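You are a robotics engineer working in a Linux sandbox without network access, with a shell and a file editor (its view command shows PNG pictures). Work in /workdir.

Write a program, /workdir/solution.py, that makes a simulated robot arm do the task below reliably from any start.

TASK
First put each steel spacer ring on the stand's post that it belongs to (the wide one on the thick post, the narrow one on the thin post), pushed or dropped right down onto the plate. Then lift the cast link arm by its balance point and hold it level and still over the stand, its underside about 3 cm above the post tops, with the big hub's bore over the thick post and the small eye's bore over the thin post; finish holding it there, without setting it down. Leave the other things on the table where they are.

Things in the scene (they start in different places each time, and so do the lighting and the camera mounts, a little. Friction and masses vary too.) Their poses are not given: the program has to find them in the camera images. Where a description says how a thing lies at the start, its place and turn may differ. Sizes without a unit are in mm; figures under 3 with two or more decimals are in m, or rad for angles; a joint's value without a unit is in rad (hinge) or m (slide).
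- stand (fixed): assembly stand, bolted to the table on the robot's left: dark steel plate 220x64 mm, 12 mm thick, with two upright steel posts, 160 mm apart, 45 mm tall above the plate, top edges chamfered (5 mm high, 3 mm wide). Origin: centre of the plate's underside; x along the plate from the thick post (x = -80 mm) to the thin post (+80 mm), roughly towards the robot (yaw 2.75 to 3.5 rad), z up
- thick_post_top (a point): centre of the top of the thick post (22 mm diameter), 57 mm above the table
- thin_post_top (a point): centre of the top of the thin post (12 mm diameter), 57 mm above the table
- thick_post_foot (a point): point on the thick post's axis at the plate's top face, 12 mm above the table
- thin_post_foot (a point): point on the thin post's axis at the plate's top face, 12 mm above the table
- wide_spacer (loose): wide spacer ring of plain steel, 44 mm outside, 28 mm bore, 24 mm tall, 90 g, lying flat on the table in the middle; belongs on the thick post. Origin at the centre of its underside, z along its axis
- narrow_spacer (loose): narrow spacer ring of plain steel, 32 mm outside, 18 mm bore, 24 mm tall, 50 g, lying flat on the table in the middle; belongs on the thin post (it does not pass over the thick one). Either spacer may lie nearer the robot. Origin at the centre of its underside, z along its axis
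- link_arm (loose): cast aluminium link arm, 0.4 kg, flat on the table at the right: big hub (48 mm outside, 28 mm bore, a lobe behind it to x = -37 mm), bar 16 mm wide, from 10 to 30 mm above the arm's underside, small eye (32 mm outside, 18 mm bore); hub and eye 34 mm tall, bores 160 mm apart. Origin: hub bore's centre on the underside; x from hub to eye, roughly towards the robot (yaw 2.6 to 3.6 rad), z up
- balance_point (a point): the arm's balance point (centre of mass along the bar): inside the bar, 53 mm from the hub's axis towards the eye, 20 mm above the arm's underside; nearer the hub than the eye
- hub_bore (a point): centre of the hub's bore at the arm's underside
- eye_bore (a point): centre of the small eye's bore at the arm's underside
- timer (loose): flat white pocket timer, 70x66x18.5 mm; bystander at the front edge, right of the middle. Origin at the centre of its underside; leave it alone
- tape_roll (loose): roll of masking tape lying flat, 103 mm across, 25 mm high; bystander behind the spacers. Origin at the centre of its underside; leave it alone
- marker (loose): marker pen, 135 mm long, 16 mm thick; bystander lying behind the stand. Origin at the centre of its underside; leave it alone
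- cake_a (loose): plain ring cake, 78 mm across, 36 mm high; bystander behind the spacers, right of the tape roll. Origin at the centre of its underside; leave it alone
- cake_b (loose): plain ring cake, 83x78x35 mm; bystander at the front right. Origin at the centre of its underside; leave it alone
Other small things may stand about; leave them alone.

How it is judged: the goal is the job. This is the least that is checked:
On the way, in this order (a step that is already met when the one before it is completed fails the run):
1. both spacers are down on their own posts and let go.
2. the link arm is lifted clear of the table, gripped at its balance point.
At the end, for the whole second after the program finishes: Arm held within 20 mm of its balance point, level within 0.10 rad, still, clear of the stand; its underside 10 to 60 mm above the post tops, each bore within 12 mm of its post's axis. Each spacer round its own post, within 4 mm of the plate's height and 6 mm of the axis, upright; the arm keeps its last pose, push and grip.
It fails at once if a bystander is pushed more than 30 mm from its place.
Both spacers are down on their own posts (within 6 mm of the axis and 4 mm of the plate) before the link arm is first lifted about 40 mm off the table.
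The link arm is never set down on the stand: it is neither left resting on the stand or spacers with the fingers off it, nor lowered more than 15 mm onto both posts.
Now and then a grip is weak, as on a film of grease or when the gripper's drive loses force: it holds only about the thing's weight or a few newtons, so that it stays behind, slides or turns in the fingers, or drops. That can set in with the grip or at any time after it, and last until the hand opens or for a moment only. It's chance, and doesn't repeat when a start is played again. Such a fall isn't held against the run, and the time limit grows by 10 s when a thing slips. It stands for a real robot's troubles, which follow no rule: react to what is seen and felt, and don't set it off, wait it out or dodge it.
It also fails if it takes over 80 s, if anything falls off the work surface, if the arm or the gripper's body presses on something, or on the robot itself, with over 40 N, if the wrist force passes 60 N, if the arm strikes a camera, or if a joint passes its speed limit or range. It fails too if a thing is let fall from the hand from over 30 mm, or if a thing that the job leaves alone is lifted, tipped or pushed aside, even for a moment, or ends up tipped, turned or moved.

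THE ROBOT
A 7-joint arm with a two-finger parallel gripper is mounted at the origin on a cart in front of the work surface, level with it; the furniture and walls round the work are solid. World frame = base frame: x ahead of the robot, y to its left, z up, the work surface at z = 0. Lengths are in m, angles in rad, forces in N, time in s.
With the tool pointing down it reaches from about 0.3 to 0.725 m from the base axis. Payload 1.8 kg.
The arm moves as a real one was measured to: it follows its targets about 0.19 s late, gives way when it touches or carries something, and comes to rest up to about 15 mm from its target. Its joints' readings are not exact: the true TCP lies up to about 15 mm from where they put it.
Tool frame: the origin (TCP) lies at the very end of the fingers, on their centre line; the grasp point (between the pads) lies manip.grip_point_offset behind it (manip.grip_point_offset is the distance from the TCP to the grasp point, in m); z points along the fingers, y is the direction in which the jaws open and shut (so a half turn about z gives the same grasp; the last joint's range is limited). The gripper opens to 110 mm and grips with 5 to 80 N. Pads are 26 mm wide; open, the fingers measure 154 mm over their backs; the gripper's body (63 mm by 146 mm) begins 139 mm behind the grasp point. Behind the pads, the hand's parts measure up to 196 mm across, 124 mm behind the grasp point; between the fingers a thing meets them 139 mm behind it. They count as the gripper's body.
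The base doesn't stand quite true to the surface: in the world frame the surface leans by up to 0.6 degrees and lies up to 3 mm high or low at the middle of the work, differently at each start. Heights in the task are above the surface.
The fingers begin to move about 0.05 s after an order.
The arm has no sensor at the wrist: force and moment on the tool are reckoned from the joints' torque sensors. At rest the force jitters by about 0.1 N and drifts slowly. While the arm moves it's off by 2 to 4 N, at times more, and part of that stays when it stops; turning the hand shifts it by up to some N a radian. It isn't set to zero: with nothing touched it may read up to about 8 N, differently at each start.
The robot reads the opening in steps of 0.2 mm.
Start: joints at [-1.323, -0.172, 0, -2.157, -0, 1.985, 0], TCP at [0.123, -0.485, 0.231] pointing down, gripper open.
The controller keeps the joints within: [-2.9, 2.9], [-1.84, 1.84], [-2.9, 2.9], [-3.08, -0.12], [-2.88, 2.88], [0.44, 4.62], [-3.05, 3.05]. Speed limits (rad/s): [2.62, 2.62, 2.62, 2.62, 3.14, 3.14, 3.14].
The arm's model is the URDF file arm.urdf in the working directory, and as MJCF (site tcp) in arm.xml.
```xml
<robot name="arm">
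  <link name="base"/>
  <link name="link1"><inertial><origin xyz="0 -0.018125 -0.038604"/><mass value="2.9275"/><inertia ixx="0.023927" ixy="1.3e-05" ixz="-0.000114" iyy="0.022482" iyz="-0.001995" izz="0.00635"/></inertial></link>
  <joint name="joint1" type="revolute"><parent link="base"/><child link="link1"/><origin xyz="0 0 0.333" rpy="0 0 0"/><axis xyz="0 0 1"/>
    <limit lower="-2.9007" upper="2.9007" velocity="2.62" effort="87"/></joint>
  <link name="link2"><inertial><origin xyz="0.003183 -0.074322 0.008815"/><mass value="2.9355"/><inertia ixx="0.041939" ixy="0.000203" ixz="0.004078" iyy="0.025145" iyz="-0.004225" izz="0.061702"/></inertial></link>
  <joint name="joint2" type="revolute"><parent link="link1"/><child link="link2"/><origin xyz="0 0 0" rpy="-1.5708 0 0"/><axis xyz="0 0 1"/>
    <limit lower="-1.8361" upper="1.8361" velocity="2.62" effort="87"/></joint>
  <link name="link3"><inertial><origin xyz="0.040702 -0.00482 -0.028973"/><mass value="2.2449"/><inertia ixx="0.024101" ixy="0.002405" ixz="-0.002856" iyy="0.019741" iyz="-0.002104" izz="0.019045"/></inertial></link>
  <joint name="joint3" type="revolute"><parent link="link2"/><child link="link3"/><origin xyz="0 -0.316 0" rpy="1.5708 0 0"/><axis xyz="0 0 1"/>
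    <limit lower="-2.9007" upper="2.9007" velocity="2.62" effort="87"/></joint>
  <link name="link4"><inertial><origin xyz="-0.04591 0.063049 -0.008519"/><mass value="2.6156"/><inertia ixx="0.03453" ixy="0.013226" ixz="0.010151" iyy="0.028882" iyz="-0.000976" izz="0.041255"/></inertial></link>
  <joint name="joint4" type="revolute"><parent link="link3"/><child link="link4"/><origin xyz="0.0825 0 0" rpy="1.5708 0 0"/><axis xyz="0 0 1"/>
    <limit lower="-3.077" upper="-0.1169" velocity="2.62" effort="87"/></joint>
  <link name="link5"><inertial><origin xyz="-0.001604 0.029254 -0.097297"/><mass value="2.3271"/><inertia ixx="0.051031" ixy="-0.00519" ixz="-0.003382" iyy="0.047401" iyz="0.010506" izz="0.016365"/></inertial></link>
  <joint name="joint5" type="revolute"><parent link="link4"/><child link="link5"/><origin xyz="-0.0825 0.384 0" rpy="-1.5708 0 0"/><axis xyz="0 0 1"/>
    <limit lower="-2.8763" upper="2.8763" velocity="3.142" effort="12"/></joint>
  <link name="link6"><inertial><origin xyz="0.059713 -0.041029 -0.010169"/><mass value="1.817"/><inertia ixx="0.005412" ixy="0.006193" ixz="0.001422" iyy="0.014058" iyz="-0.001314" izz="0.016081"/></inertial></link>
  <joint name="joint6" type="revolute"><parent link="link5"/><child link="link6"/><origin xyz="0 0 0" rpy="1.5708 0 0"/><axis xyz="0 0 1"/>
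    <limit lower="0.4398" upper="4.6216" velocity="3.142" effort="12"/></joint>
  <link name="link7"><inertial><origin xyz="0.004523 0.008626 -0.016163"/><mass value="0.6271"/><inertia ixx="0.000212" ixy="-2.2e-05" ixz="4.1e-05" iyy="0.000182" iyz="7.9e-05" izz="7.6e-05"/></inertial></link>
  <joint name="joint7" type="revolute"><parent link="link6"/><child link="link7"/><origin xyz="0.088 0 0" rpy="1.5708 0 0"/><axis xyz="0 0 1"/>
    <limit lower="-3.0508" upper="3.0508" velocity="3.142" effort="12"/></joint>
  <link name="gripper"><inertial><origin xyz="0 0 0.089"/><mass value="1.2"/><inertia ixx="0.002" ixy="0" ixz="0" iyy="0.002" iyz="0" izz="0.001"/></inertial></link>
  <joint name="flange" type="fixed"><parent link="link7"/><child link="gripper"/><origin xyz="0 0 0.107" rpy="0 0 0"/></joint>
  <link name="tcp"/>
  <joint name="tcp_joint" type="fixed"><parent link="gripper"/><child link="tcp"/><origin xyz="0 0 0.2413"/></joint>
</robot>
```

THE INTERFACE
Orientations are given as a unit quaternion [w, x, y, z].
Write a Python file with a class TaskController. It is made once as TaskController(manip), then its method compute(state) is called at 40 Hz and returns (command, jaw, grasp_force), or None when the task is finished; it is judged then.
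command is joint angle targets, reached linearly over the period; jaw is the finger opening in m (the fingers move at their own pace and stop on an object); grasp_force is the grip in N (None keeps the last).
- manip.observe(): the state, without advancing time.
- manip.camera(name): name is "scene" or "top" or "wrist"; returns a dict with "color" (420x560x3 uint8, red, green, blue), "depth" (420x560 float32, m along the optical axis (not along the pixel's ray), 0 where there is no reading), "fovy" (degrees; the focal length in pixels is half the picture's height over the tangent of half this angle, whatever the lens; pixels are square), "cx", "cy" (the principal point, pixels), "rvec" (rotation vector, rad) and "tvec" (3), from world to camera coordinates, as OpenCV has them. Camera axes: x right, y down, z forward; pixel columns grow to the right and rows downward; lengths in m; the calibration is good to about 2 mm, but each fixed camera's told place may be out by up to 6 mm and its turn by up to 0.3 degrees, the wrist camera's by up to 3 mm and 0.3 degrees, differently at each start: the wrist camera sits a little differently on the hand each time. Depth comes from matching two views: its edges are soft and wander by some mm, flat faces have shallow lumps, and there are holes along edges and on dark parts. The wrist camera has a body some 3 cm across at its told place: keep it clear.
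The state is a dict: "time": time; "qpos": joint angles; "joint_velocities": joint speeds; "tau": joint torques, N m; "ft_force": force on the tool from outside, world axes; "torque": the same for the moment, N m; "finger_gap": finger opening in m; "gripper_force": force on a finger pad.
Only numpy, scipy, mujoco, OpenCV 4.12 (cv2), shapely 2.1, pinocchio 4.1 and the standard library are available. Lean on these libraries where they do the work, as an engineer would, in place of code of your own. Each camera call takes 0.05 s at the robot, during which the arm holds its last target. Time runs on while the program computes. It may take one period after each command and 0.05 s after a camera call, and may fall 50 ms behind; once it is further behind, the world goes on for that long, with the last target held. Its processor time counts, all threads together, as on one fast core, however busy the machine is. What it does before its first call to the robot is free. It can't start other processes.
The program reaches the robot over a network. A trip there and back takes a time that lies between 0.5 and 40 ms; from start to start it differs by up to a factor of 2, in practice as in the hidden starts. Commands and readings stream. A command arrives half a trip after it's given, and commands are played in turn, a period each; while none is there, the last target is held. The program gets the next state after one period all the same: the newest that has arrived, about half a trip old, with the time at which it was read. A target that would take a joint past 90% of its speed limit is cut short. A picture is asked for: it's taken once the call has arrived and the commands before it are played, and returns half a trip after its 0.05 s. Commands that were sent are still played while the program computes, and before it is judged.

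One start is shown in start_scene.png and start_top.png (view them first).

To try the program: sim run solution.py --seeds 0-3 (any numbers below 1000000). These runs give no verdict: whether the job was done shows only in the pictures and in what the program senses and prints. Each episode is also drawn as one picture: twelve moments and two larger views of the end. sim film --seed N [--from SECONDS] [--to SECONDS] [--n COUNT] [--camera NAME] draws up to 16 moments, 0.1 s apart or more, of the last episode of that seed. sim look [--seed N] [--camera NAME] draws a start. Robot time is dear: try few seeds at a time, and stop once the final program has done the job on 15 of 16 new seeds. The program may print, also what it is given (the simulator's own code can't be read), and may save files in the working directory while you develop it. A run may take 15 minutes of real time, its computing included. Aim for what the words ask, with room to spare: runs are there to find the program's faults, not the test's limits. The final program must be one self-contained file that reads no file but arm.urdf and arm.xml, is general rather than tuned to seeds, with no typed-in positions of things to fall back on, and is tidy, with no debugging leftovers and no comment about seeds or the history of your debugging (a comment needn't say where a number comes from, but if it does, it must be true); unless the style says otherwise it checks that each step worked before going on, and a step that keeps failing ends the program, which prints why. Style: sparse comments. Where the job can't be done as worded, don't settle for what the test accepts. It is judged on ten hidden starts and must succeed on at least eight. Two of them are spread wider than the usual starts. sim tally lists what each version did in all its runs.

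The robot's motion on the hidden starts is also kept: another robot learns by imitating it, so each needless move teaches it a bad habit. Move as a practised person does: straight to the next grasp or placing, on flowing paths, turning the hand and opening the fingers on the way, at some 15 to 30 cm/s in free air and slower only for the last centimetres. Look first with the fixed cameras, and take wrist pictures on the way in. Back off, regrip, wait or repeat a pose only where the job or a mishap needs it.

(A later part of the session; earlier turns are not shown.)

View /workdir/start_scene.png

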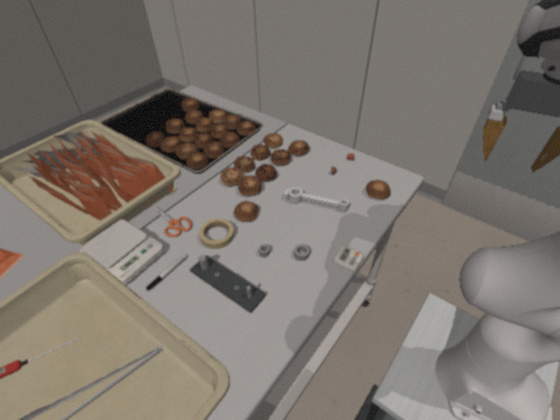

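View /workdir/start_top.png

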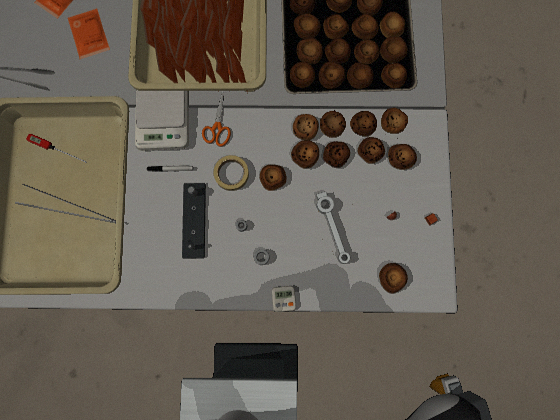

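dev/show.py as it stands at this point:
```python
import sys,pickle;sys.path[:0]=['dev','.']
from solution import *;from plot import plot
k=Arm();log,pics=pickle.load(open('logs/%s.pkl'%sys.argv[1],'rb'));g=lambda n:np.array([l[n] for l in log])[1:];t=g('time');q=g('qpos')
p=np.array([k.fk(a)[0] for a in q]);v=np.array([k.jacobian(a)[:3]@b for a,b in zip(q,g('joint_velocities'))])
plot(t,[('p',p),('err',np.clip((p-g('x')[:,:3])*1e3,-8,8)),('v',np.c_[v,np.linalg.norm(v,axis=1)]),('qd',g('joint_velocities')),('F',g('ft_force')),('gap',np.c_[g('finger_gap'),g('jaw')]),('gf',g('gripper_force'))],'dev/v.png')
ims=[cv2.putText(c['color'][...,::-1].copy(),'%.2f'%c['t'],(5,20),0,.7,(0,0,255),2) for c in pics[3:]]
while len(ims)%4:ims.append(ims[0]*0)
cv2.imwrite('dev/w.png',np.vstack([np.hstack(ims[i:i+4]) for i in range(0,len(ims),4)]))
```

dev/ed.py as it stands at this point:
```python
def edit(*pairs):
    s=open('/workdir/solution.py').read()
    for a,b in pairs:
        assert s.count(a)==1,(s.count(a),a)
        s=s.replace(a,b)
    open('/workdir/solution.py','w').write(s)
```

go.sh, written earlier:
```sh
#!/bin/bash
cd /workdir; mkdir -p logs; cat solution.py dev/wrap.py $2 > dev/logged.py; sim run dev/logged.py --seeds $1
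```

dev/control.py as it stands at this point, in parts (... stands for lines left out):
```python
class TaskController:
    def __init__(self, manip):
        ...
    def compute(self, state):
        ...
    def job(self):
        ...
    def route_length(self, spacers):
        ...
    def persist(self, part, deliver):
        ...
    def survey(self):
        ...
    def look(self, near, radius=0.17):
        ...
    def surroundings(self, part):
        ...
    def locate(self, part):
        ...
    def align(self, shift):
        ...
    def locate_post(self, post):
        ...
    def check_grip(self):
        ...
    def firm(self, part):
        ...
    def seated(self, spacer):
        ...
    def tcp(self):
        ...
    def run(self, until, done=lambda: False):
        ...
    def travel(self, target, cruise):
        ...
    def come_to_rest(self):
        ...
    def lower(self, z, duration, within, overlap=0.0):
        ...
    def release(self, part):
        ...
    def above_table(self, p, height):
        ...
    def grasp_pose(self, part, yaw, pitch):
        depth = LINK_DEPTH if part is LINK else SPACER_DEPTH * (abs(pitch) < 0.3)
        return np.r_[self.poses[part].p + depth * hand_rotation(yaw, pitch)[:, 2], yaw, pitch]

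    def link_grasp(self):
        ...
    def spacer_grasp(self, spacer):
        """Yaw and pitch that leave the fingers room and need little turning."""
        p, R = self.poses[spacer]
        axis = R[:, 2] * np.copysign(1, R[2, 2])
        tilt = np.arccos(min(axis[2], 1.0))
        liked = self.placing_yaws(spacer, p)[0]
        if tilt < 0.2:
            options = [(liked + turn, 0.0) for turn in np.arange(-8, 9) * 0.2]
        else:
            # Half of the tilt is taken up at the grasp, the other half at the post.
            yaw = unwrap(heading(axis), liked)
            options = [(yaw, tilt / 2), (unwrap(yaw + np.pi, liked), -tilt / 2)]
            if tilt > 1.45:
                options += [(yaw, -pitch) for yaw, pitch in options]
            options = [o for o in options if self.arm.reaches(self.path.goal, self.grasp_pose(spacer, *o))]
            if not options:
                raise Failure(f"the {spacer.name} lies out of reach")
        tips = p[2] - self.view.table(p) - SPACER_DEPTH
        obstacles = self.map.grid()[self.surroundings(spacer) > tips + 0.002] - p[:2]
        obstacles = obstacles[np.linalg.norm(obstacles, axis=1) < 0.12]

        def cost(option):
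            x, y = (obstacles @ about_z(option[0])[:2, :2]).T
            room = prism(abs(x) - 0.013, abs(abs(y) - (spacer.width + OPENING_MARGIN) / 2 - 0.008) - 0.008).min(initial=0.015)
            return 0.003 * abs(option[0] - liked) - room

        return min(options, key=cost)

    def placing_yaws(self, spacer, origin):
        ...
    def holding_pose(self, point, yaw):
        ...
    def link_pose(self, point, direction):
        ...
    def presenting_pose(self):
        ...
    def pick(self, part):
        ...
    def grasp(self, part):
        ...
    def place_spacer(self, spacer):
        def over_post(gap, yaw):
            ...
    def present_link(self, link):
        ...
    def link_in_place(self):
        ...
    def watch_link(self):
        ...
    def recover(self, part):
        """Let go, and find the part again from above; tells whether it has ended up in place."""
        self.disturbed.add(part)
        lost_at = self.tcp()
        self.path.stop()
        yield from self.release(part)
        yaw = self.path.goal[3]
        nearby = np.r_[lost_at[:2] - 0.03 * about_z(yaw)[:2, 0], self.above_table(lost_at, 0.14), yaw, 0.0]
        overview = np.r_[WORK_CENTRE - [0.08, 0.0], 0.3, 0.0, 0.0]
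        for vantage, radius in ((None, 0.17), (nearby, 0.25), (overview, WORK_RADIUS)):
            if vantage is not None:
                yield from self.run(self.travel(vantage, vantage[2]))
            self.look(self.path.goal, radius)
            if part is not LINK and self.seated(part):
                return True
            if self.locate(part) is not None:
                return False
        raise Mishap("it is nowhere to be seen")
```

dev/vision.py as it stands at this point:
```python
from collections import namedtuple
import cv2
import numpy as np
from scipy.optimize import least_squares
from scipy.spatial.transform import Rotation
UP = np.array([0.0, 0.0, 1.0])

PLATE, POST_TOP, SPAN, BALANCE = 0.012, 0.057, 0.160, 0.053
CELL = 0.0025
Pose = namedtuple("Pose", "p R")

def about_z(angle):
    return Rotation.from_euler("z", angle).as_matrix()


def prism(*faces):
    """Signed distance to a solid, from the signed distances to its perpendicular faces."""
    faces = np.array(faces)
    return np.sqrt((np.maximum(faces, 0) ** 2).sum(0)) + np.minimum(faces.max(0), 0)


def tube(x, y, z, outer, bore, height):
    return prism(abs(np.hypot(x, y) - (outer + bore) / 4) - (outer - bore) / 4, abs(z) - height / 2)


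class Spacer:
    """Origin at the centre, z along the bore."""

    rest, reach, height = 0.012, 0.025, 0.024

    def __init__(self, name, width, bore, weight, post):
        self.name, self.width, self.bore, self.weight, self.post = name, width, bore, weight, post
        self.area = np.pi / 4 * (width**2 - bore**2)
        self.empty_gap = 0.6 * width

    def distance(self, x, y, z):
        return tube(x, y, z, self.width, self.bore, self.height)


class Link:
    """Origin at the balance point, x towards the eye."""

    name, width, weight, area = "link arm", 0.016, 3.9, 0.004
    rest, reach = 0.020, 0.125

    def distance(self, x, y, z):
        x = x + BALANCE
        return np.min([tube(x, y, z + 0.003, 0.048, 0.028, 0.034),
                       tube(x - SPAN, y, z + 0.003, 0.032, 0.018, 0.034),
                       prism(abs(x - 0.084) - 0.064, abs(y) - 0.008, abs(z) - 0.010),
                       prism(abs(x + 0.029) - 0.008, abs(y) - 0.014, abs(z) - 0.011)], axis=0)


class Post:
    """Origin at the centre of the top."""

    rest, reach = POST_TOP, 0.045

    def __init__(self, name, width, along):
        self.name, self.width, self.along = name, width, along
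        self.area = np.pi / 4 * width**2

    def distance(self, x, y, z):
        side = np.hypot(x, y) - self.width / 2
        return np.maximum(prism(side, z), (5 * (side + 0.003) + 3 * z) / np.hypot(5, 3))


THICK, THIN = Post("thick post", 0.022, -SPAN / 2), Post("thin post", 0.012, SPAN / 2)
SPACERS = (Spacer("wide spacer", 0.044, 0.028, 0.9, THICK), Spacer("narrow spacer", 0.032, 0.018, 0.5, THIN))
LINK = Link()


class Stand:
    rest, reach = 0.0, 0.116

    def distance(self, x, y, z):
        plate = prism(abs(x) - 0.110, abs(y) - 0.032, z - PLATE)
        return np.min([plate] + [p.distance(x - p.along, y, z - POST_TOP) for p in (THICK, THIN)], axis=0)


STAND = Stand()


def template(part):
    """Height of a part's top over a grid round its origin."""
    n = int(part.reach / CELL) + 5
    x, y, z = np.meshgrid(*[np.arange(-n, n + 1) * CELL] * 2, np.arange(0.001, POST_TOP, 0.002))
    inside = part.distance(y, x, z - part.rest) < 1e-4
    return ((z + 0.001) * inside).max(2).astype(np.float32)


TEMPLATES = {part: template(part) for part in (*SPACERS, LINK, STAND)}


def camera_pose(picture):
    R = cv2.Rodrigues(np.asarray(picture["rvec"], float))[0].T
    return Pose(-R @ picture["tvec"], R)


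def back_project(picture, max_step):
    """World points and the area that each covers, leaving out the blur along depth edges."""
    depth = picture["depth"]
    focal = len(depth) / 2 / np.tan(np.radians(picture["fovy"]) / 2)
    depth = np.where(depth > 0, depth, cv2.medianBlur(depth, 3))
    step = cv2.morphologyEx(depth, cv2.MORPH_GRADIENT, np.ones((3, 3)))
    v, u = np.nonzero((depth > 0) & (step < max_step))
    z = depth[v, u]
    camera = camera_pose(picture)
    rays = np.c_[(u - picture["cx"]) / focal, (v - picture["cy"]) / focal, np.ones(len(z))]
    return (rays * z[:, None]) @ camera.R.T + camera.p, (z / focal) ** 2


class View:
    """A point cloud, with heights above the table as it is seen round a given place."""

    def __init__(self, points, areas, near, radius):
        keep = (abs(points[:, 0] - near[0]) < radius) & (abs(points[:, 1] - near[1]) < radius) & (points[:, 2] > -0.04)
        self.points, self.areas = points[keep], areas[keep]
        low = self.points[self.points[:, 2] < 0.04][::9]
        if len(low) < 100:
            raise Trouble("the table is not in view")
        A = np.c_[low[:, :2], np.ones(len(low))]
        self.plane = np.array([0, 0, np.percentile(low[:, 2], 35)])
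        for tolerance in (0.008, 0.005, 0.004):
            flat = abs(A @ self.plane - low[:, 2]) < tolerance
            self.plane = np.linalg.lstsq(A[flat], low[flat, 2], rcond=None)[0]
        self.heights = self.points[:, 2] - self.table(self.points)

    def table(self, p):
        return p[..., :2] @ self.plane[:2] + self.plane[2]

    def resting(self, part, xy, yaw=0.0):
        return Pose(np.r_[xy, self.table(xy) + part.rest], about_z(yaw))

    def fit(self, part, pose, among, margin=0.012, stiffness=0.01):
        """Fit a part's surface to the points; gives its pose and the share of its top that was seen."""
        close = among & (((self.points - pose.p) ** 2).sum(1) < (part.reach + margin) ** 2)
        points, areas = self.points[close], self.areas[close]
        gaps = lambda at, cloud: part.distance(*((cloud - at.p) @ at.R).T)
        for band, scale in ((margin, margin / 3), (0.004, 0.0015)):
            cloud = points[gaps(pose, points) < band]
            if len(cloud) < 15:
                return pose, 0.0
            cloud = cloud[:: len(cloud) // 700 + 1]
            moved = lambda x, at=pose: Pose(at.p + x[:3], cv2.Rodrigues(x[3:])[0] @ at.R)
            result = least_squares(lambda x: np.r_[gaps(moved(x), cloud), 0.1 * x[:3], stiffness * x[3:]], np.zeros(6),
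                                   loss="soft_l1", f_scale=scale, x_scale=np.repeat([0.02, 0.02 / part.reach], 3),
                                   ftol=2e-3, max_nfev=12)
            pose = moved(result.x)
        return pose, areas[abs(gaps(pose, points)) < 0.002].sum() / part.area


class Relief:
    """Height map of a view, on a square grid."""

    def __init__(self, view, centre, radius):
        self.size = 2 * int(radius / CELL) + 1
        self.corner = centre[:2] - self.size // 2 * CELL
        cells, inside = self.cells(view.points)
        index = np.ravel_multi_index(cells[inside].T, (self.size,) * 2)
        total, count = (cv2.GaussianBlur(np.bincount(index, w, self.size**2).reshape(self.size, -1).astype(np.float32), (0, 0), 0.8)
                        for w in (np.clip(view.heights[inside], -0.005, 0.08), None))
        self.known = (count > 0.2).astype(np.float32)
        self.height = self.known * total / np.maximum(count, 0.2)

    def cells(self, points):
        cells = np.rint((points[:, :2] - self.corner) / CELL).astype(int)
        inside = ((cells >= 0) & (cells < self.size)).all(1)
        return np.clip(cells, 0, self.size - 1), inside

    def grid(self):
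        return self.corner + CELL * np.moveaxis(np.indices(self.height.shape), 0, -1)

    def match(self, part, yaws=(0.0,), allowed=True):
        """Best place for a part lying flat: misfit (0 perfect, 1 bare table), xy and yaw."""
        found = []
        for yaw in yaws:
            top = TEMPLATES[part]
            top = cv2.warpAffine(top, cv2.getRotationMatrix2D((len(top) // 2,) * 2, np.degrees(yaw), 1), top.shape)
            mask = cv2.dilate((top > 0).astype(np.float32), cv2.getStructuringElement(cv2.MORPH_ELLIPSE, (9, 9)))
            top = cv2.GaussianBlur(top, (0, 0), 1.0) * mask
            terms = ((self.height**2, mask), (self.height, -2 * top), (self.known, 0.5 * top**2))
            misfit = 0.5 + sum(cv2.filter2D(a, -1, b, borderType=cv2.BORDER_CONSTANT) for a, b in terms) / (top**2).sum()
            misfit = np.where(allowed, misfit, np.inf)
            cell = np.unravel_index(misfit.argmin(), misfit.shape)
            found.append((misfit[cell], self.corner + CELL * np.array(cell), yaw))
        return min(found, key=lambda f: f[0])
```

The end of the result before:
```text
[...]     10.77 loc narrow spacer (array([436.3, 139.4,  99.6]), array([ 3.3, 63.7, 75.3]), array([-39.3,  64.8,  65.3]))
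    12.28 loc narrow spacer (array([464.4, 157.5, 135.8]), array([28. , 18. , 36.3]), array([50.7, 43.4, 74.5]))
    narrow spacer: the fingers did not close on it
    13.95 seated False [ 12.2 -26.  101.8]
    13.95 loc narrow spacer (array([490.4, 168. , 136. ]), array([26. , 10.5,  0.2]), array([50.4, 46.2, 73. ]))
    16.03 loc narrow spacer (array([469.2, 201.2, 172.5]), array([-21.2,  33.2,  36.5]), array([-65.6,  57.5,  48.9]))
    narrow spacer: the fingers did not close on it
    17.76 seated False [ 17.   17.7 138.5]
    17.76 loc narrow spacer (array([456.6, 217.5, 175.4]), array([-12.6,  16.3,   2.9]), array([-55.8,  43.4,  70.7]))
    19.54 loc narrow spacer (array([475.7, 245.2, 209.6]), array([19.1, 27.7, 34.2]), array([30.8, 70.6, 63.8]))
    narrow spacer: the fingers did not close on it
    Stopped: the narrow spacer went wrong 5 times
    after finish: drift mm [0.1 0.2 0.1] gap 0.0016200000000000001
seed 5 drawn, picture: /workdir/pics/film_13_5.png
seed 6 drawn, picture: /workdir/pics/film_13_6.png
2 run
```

```bash
cd /workdir; python dev/show.py dccf
```

View /workdir/dev/w.png

View /workdir/dev/v.png

View /workdir/pics/film_13_6.png

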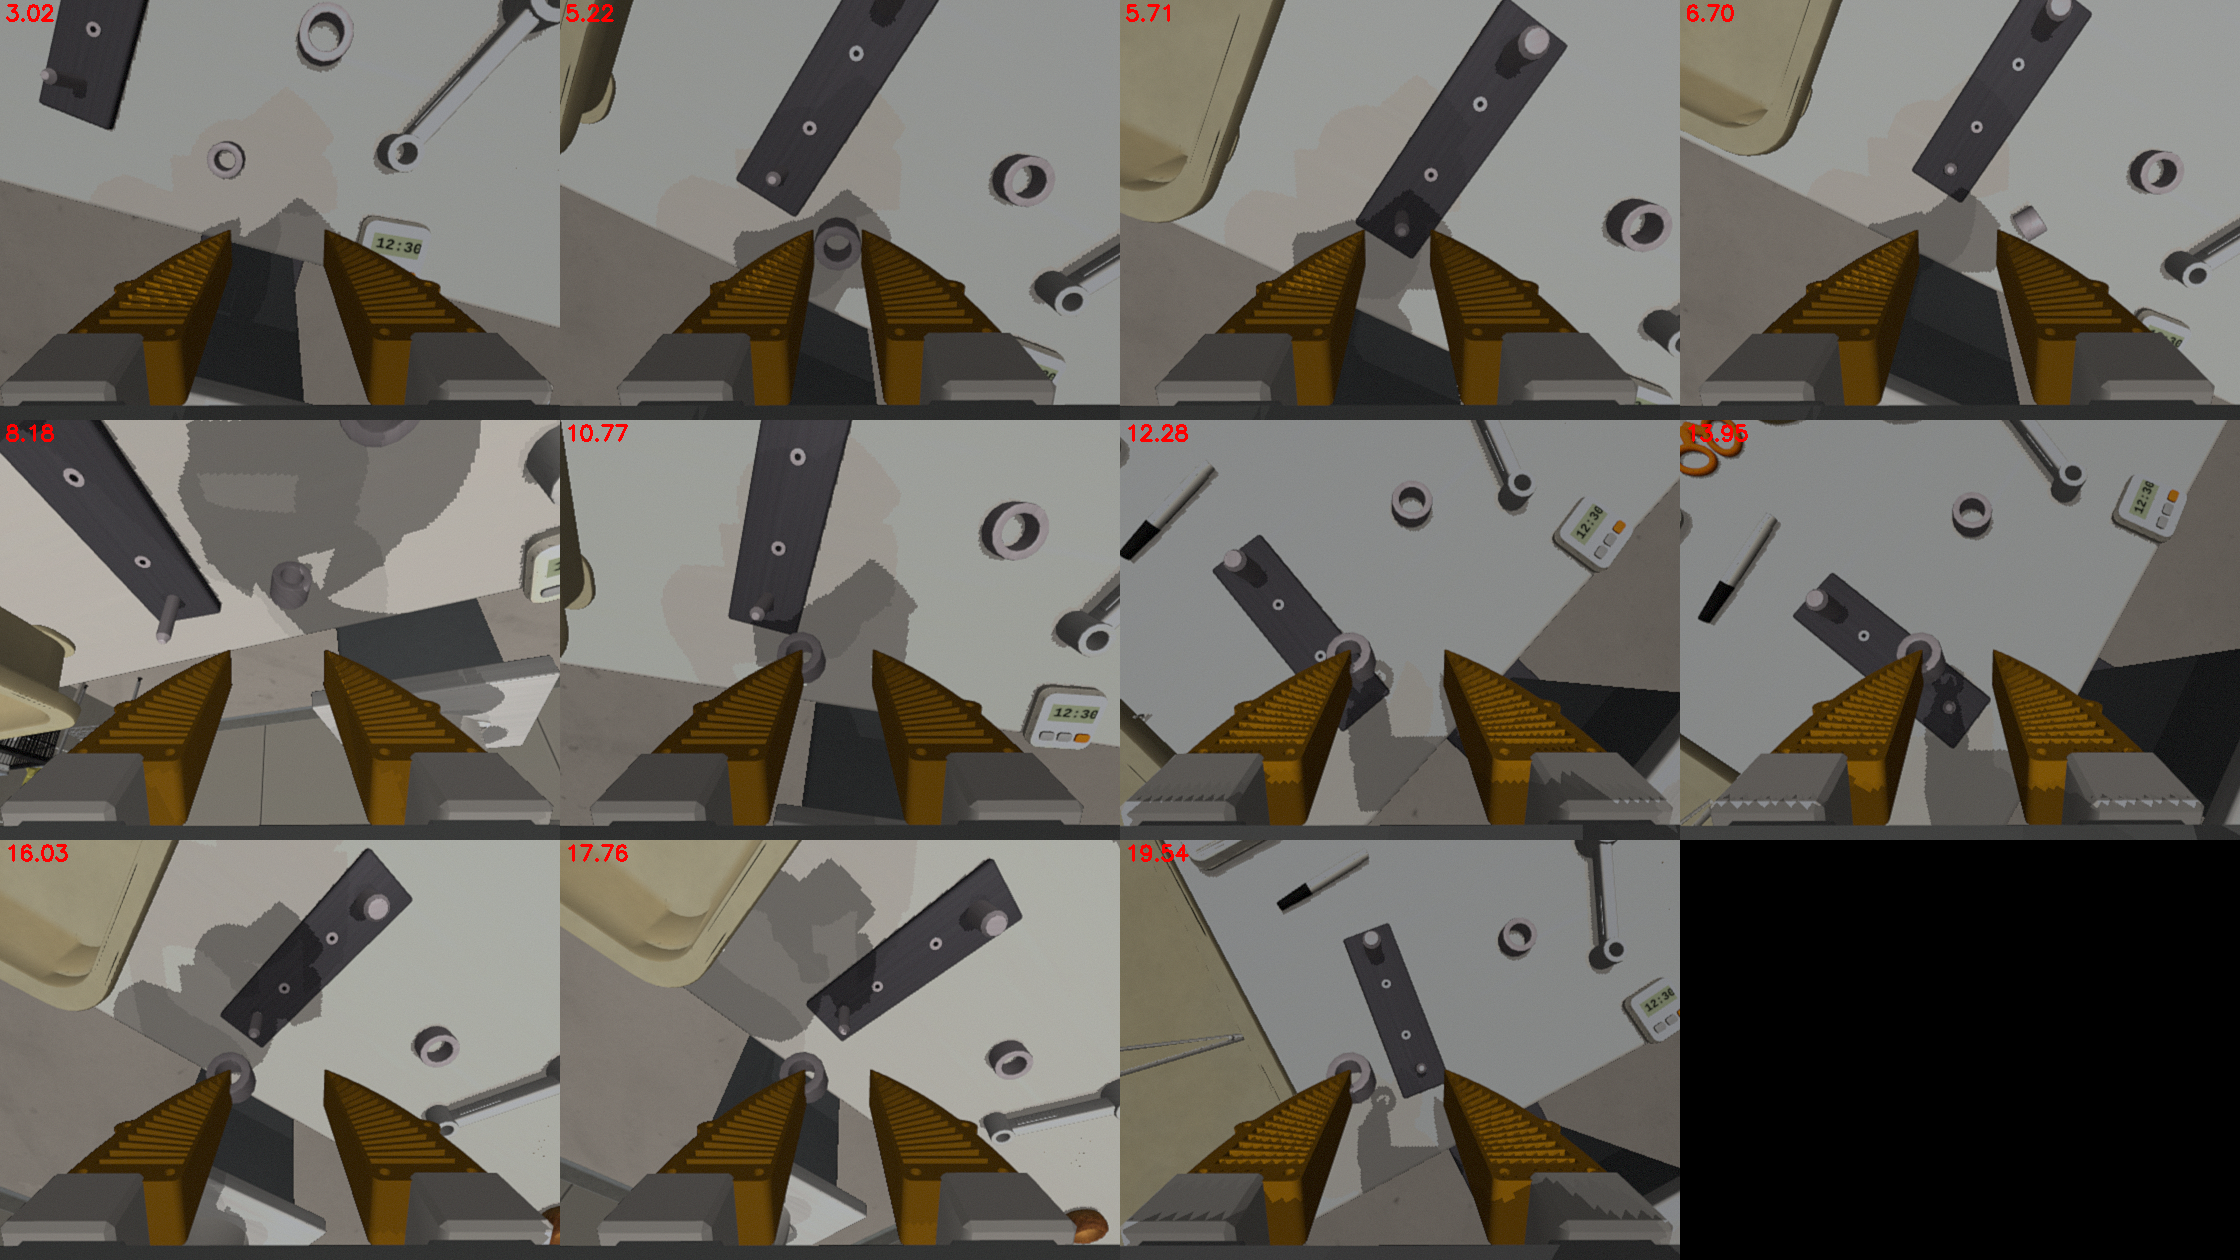

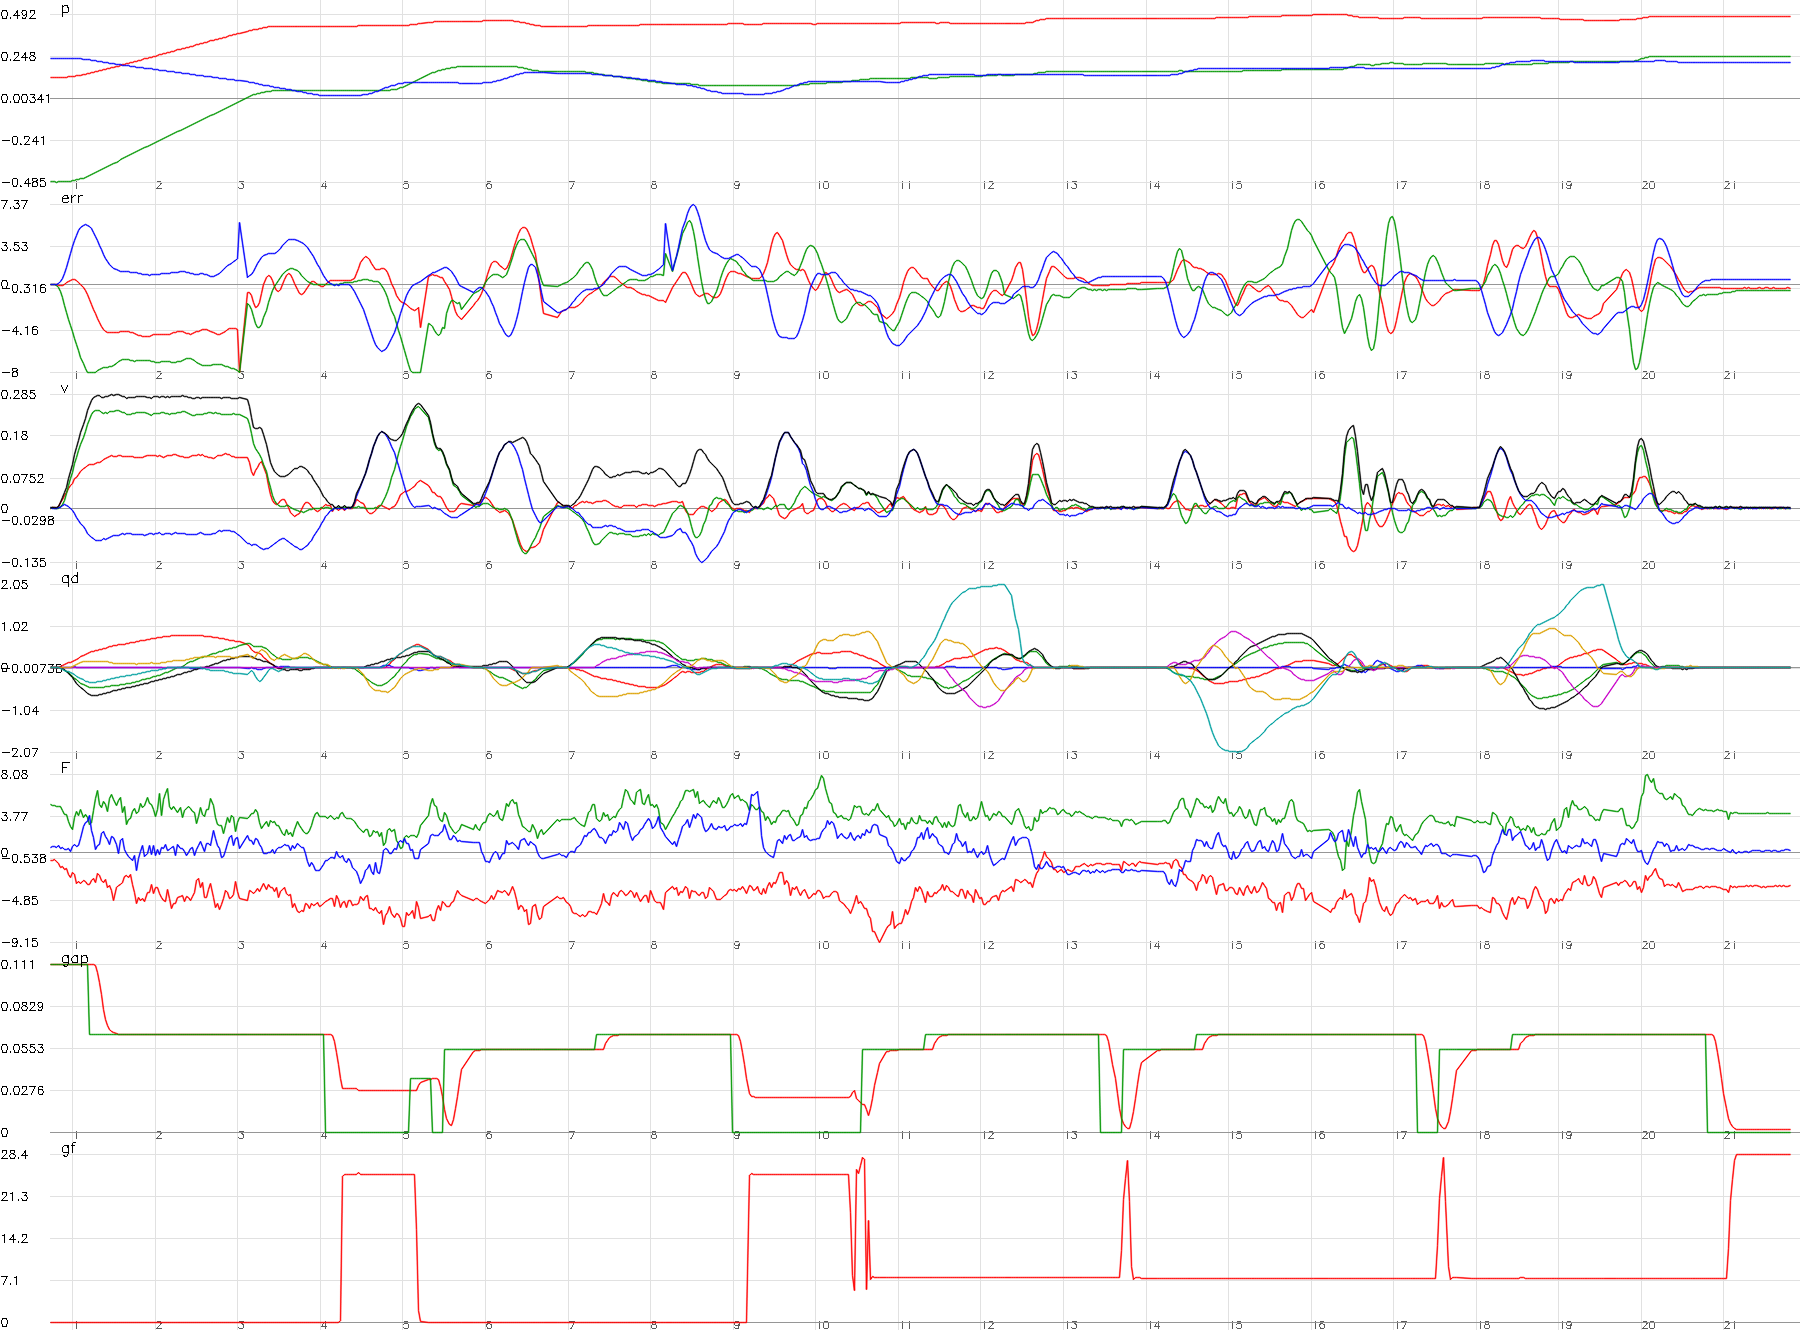

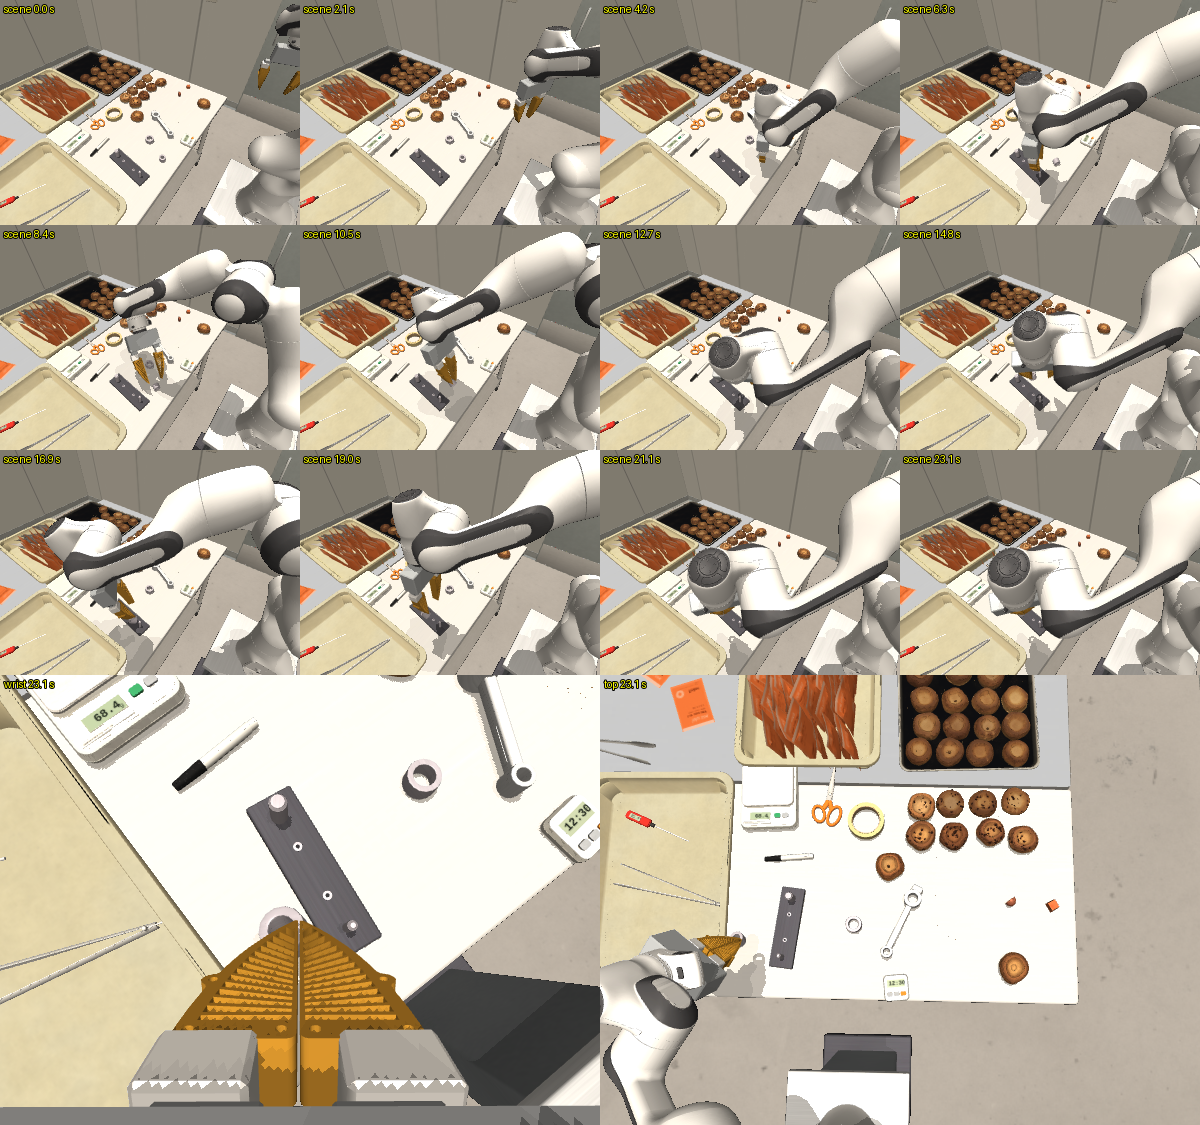

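```bash
cd /workdir; python - <<'E'
import sys;sys.path.insert(0,'dev');from ed import edit
edit(
('SPACER_DEPTH * (abs(pitch) < 0.3)','SPACER_DEPTH'),
('self.empty_gap = 0.6 * width','self.empty_gap = 0.5 * width'),
('lost_at = self.tcp()','lost_at = self.path.pose(-0.3)'),
('lost_at[:2] - 0.03 *','lost_at[:2] - 0.04 *'),
('''            if self.locate(part) is not None:
                return False
        raise Mishap("it is nowhere to be seen")''','''            pose = self.locate(part)
            if pose is not None and pose.p[2] < self.above_table(pose.p, POST_TOP + part.rest + 0.008):
                return False
        raise Failure(f"the {part.name} is not to be seen on the table or the stand")'''),
)
E
mk(){ sed "s/__PLAN__/$1/" dev/inj.py > dev/inj_now.py; }
mk "[('narrow',.8,.25,None),('wide',-.004,.25,None),('link',.8,.05,None),('link',-.002,.25,None)]"; dev/go.sh 6-7 dev/inj_now.py
```

```text
seed 6: ran (31.74 s, 0.64 s of it while the program computed)
  peaks (forces smoothed over 0.04 s; joint_speed as a share of its limit): {'wrist_N': 5.81, 'joint_speed': 0.3}
  printed:
    id 5388
    2.99 loc narrow spacer (array([421.2,  45.4,  22. ]), array([ 3.7, -7.1,  0.8]), array([ -0.8,   1. , 100. ]))
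    5.06 INJECT ('narrow', 0.8, 0.25, None) [429.5  86.2  93.5]
    5.18 grip False [1.5 0.5 0.7] [1.9 0.5 5.7] [  -0.4   -0.1 -100. ] N 0.0
    5.18 thin post True [3.4 5.1 0.3]
    narrow spacer: it slipped out of the fingers
    5.67 seated False [ -31.3 -138.2  -12. ]
    5.67 loc narrow spacer None
    6.87 seated False [ -31.3 -138.2  -12. ]
    6.87 loc narrow spacer (array([427. ,  52.5,  23.4]), array([5.8, 7.2, 1.4]), array([ -0.4,  -0.9, 100. ]))
    7.40 loc narrow spacer (array([425.7,  53.7,  22.9]), array([-1.3,  1.2, -0.5]), array([ -0.1,   0.5, 100. ]))
    9.44 grip True [ 1.5  0.4 -4.4] [0.9 0.4 0.7] [  -1.    -0.6 -100. ] N 25.0
    9.44 thin post True [ 0.1 -0.4  0.3]
    10.86 seated True [-0.4  0.4  0.5]
    12.38 loc wide spacer (array([540.3,  -8.5,  22.6]), array([-1. ,  1.1,  1.1]), array([ -0.3,   1.2, 100. ]))
    14.57 grip True [ 0.3  0.7 -4. ] [0.6 0.7 0.5] [   0.    -1.6 -100. ] N 25.0
    14.57 thick post True [2.8 1.3 1. ]
    14.93 INJECT ('wide', -0.004, 0.25, None) [610.  160.8  91.8]
    wide spacer: it slipped out of the fingers
    15.58 seated True [-1.7  3.5  0.7]
    17.27 loc link arm (array([ 562.4, -145.6,   30.6]), array([-3.9, -0.9,  1.1]), array([ -0.1,   1.5, 100. ]))
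    18.99 grip True [  0.1   0.3 -11.9] [0.2 0.3 0.6] [  -0.8   -1.2 -100. ] N 49.9
    19.22 INJECT ('link', 0.8, 0.05, None) [ 564.  -115.   102.5]
    19.89 grip False [ 0.2  0.2 -0.4] [ 0.1 -0.  11.4] [  -0.5   -0.2 -100. ] N 50.0
    21.71 grip False [ 0.1  0.2 -0.4] [-0.  -0.1 -0. ] [  -0.5   -0.3 -100. ] N 50.0
    link arm: the grip gave way
    22.73 loc link arm (array([ 565.6, -145.4,   29.9]), array([ 3.3,  0.2, -0.6]), array([ -0.2,   1.1, 100. ]))
    23.02 loc link arm (array([ 565.9, -145.4,   30.2]), array([ 0.3, -0. ,  0.3]), array([ -0.2,   1. , 100. ]))
    24.63 grip True [ -0.1   0.  -12.4] [-0.1  0.   0.2] [  -0.6   -1.  -100. ] N 50.0
    25.52 grip True [  0.1   0.2 -12.4] [0.2 0.1 0. ] [  -0.6   -0.4 -100. ] N 50.0
    25.52 thick post True [-0.  -0.2 -0.4]
    26.09 INJECT ('link', -0.002, 0.25, None) [558.6 168.7 104.6]
    26.59 grip False [  0.1   0.2 -12.4] [0. 0. 0.] [  -0.6   -0.4 -100. ] N 0.0
    link arm: it slipped out of the fingers
    26.86 loc link arm (array([558.3, 172.9,  66.7]), array([ -7.6, 318.3,  36.5]), array([ -0.8,   0.8, 100. ]))
    26.86 loc link arm (array([558. , 171.9,  66.9]), array([-0.3, -1. ,  0.2]), array([ -0.8,   0.5, 100. ]))
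    28.64 grip True [  0.1   0.2 -12.3] [-0.1  0.2  0.1] [  -1.    -0.2 -100. ] N 50.0
    28.64 thick post True [-0.4  0.8  1.5]
    29.61 grip True [  0.    0.3 -12.3] [-0.1  0.1  0.1] [  -1.    -0.3 -100. ] N 50.0
    29.61 miss [array([ 0.7, -1.5, -0.1]), array([ 0.4, -0.8, -1.7])] span 159.6
    Done: both spacers are seated and the link arm is held over the posts.
    after finish: drift mm [0.1 0.3 0.2] gap 0.013680000000000001
seed 7: ran (31.73 s, 0.53 s of it while the program computed)
  peaks (forces smoothed over 0.04 s; joint_speed as a share of its limit): {'wrist_N': 17.02, 'joint_speed': 0.74}
  printed:
    id 76e2
    2.78 loc wide spacer (array([525. , -96.4,  17. ]), array([-0. , -6.4,  3.2]), array([ -0.9,   1.5, 100. ]))
    5.38 grip True [ 0.6 -1.3 -5.3] [ 1.  -1.3 -0.7] [  -1.1   -1.3 -100. ] N 25.0
    5.38 thick post True [4.5 2.6 0.3]
    5.77 INJECT ('wide', -0.004, 0.25, None) [607.6 131.8  88.2]
    wide spacer: it slipped out of the fingers
    6.42 seated True [-2.2  1.5  0.5]
    7.51 loc narrow spacer (array([478.9,  54.1,  18.3]), array([-1.1, -2. ,  0.4]), array([ -2.7,  -0.7, 100. ]))
    9.38 INJECT ('narrow', 0.8, 0.25, None) [471.1  91.3  89.9]
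    9.47 grip True [ 1.5 -1.2 -2.7] [ 1.3 -1.2  2.4] [  -0.4   -0.8 -100. ] N 0.0
    9.47 thin post True [ 2.4 -5.2 -0.1]
    narrow spacer: it slipped out of the fingers
    9.99 seated False [  25.8 -116.5  -12.2]
    9.99 loc narrow spacer (array([396.3, 131.6,  21.3]), array([-82.6,  77.4,   3.1]), array([83.8, 54.4,  4.2]))
    11.59 loc narrow spacer (array([399.4, 128.7,  22.4]), array([ 3.1, -2.9,  1. ]), array([85.3, 52.1,  3.4]))
    15.31 grip True [ 0.7 -1.4 -3.8] [-0.3 -1.4 -0.4] [ 71.8   1.1 -69.6] N 25.0
    15.31 thin post False [0. 0. 0.]
    narrow spacer: the thin post was hidden
    16.25 grip True [ 0.7 -1.1 -3.8] [-0.   0.3  0. ] [ 71.9   1.7 -69.5] N 25.0
    16.25 thin post True [-4.2  3.3 -2.3]
    18.29 seated True [1.  0.5 1.2]
    20.58 loc link arm (array([ 640.7, -199.8,   26.8]), array([-4.3, -6. ,  1.6]), array([ -0.5,   0.4, 100. ]))
    22.25 grip True [  3.2  -0.9 -12.3] [ 1.7 -0.9 -0. ] [  -0.6   -0.8 -100. ] N 49.9
    22.49 INJECT ('link', 0.8, 0.05, None) [ 637.  -167.4  101. ]
    link arm: it slipped out of the fingers
    22.89 loc link arm (array([598.8, -83. ,  26.7]), array([-41.9, 116.8,  -0.1]), array([ -1.2,   0.2, 100. ]))
    23.43 loc link arm (array([598.9, -83.1,  27.1]), array([ 0.1, -0.1,  0.4]), array([ -1.4,   0.9, 100. ]))
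    25.05 grip True [ -0.   -0.9 -12.1] [ 0.7 -0.9  0.2] [  -0.6   -0.7 -100. ] N 49.9
    25.64 grip True [ -0.1  -1.2 -12.1] [-0.1 -0.3  0. ] [  -0.6   -0.6 -100. ] N 49.9
    25.64 thick post True [ 0.6 -0.4 -0.7]
    26.28 INJECT ('link', -0.002, 0.25, None) [554.9 144.6 101.1]
    26.68 grip False [ -0.1  -1.2 -12.1] [0. 0. 0.] [  -0.6   -0.6 -100. ] N 0.0
    link arm: it slipped out of the fingers
    26.95 loc link arm (array([556.3, 150. ,  64.3]), array([-42.7, 233.1,  37.2]), array([ -1.7,   0.7, 100. ]))
    26.95 loc link arm (array([556.2, 150.2,  64.4]), array([-0.1,  0.3,  0.1]), array([ -1.9,   0.3, 100. ]))
    28.63 grip True [ -0.4  -0.6 -12.7] [ 0.2 -0.6 -0.2] [  -1.6   -0.4 -100. ] N 50.0
    28.63 thick post True [0.2 0.6 2.1]
    29.60 grip True [ -0.7  -0.7 -12.7] [-0.2 -0.1  0. ] [  -1.6   -0.3 -100. ] N 50.0
    29.60 miss [array([-0.2,  1.8, -0.5]), array([4.4, 0.1, 0.6])] span 164.9
    Done: both spacers are seated and the link arm is held over the posts.
    after finish: drift mm [0.  0.2 0. ] gap 0.013680000000000001
seed 6 drawn, picture: /workdir/pics/film_15_6.png
seed 7 drawn, picture: /workdir/pics/film_15_7.png
2 run
```

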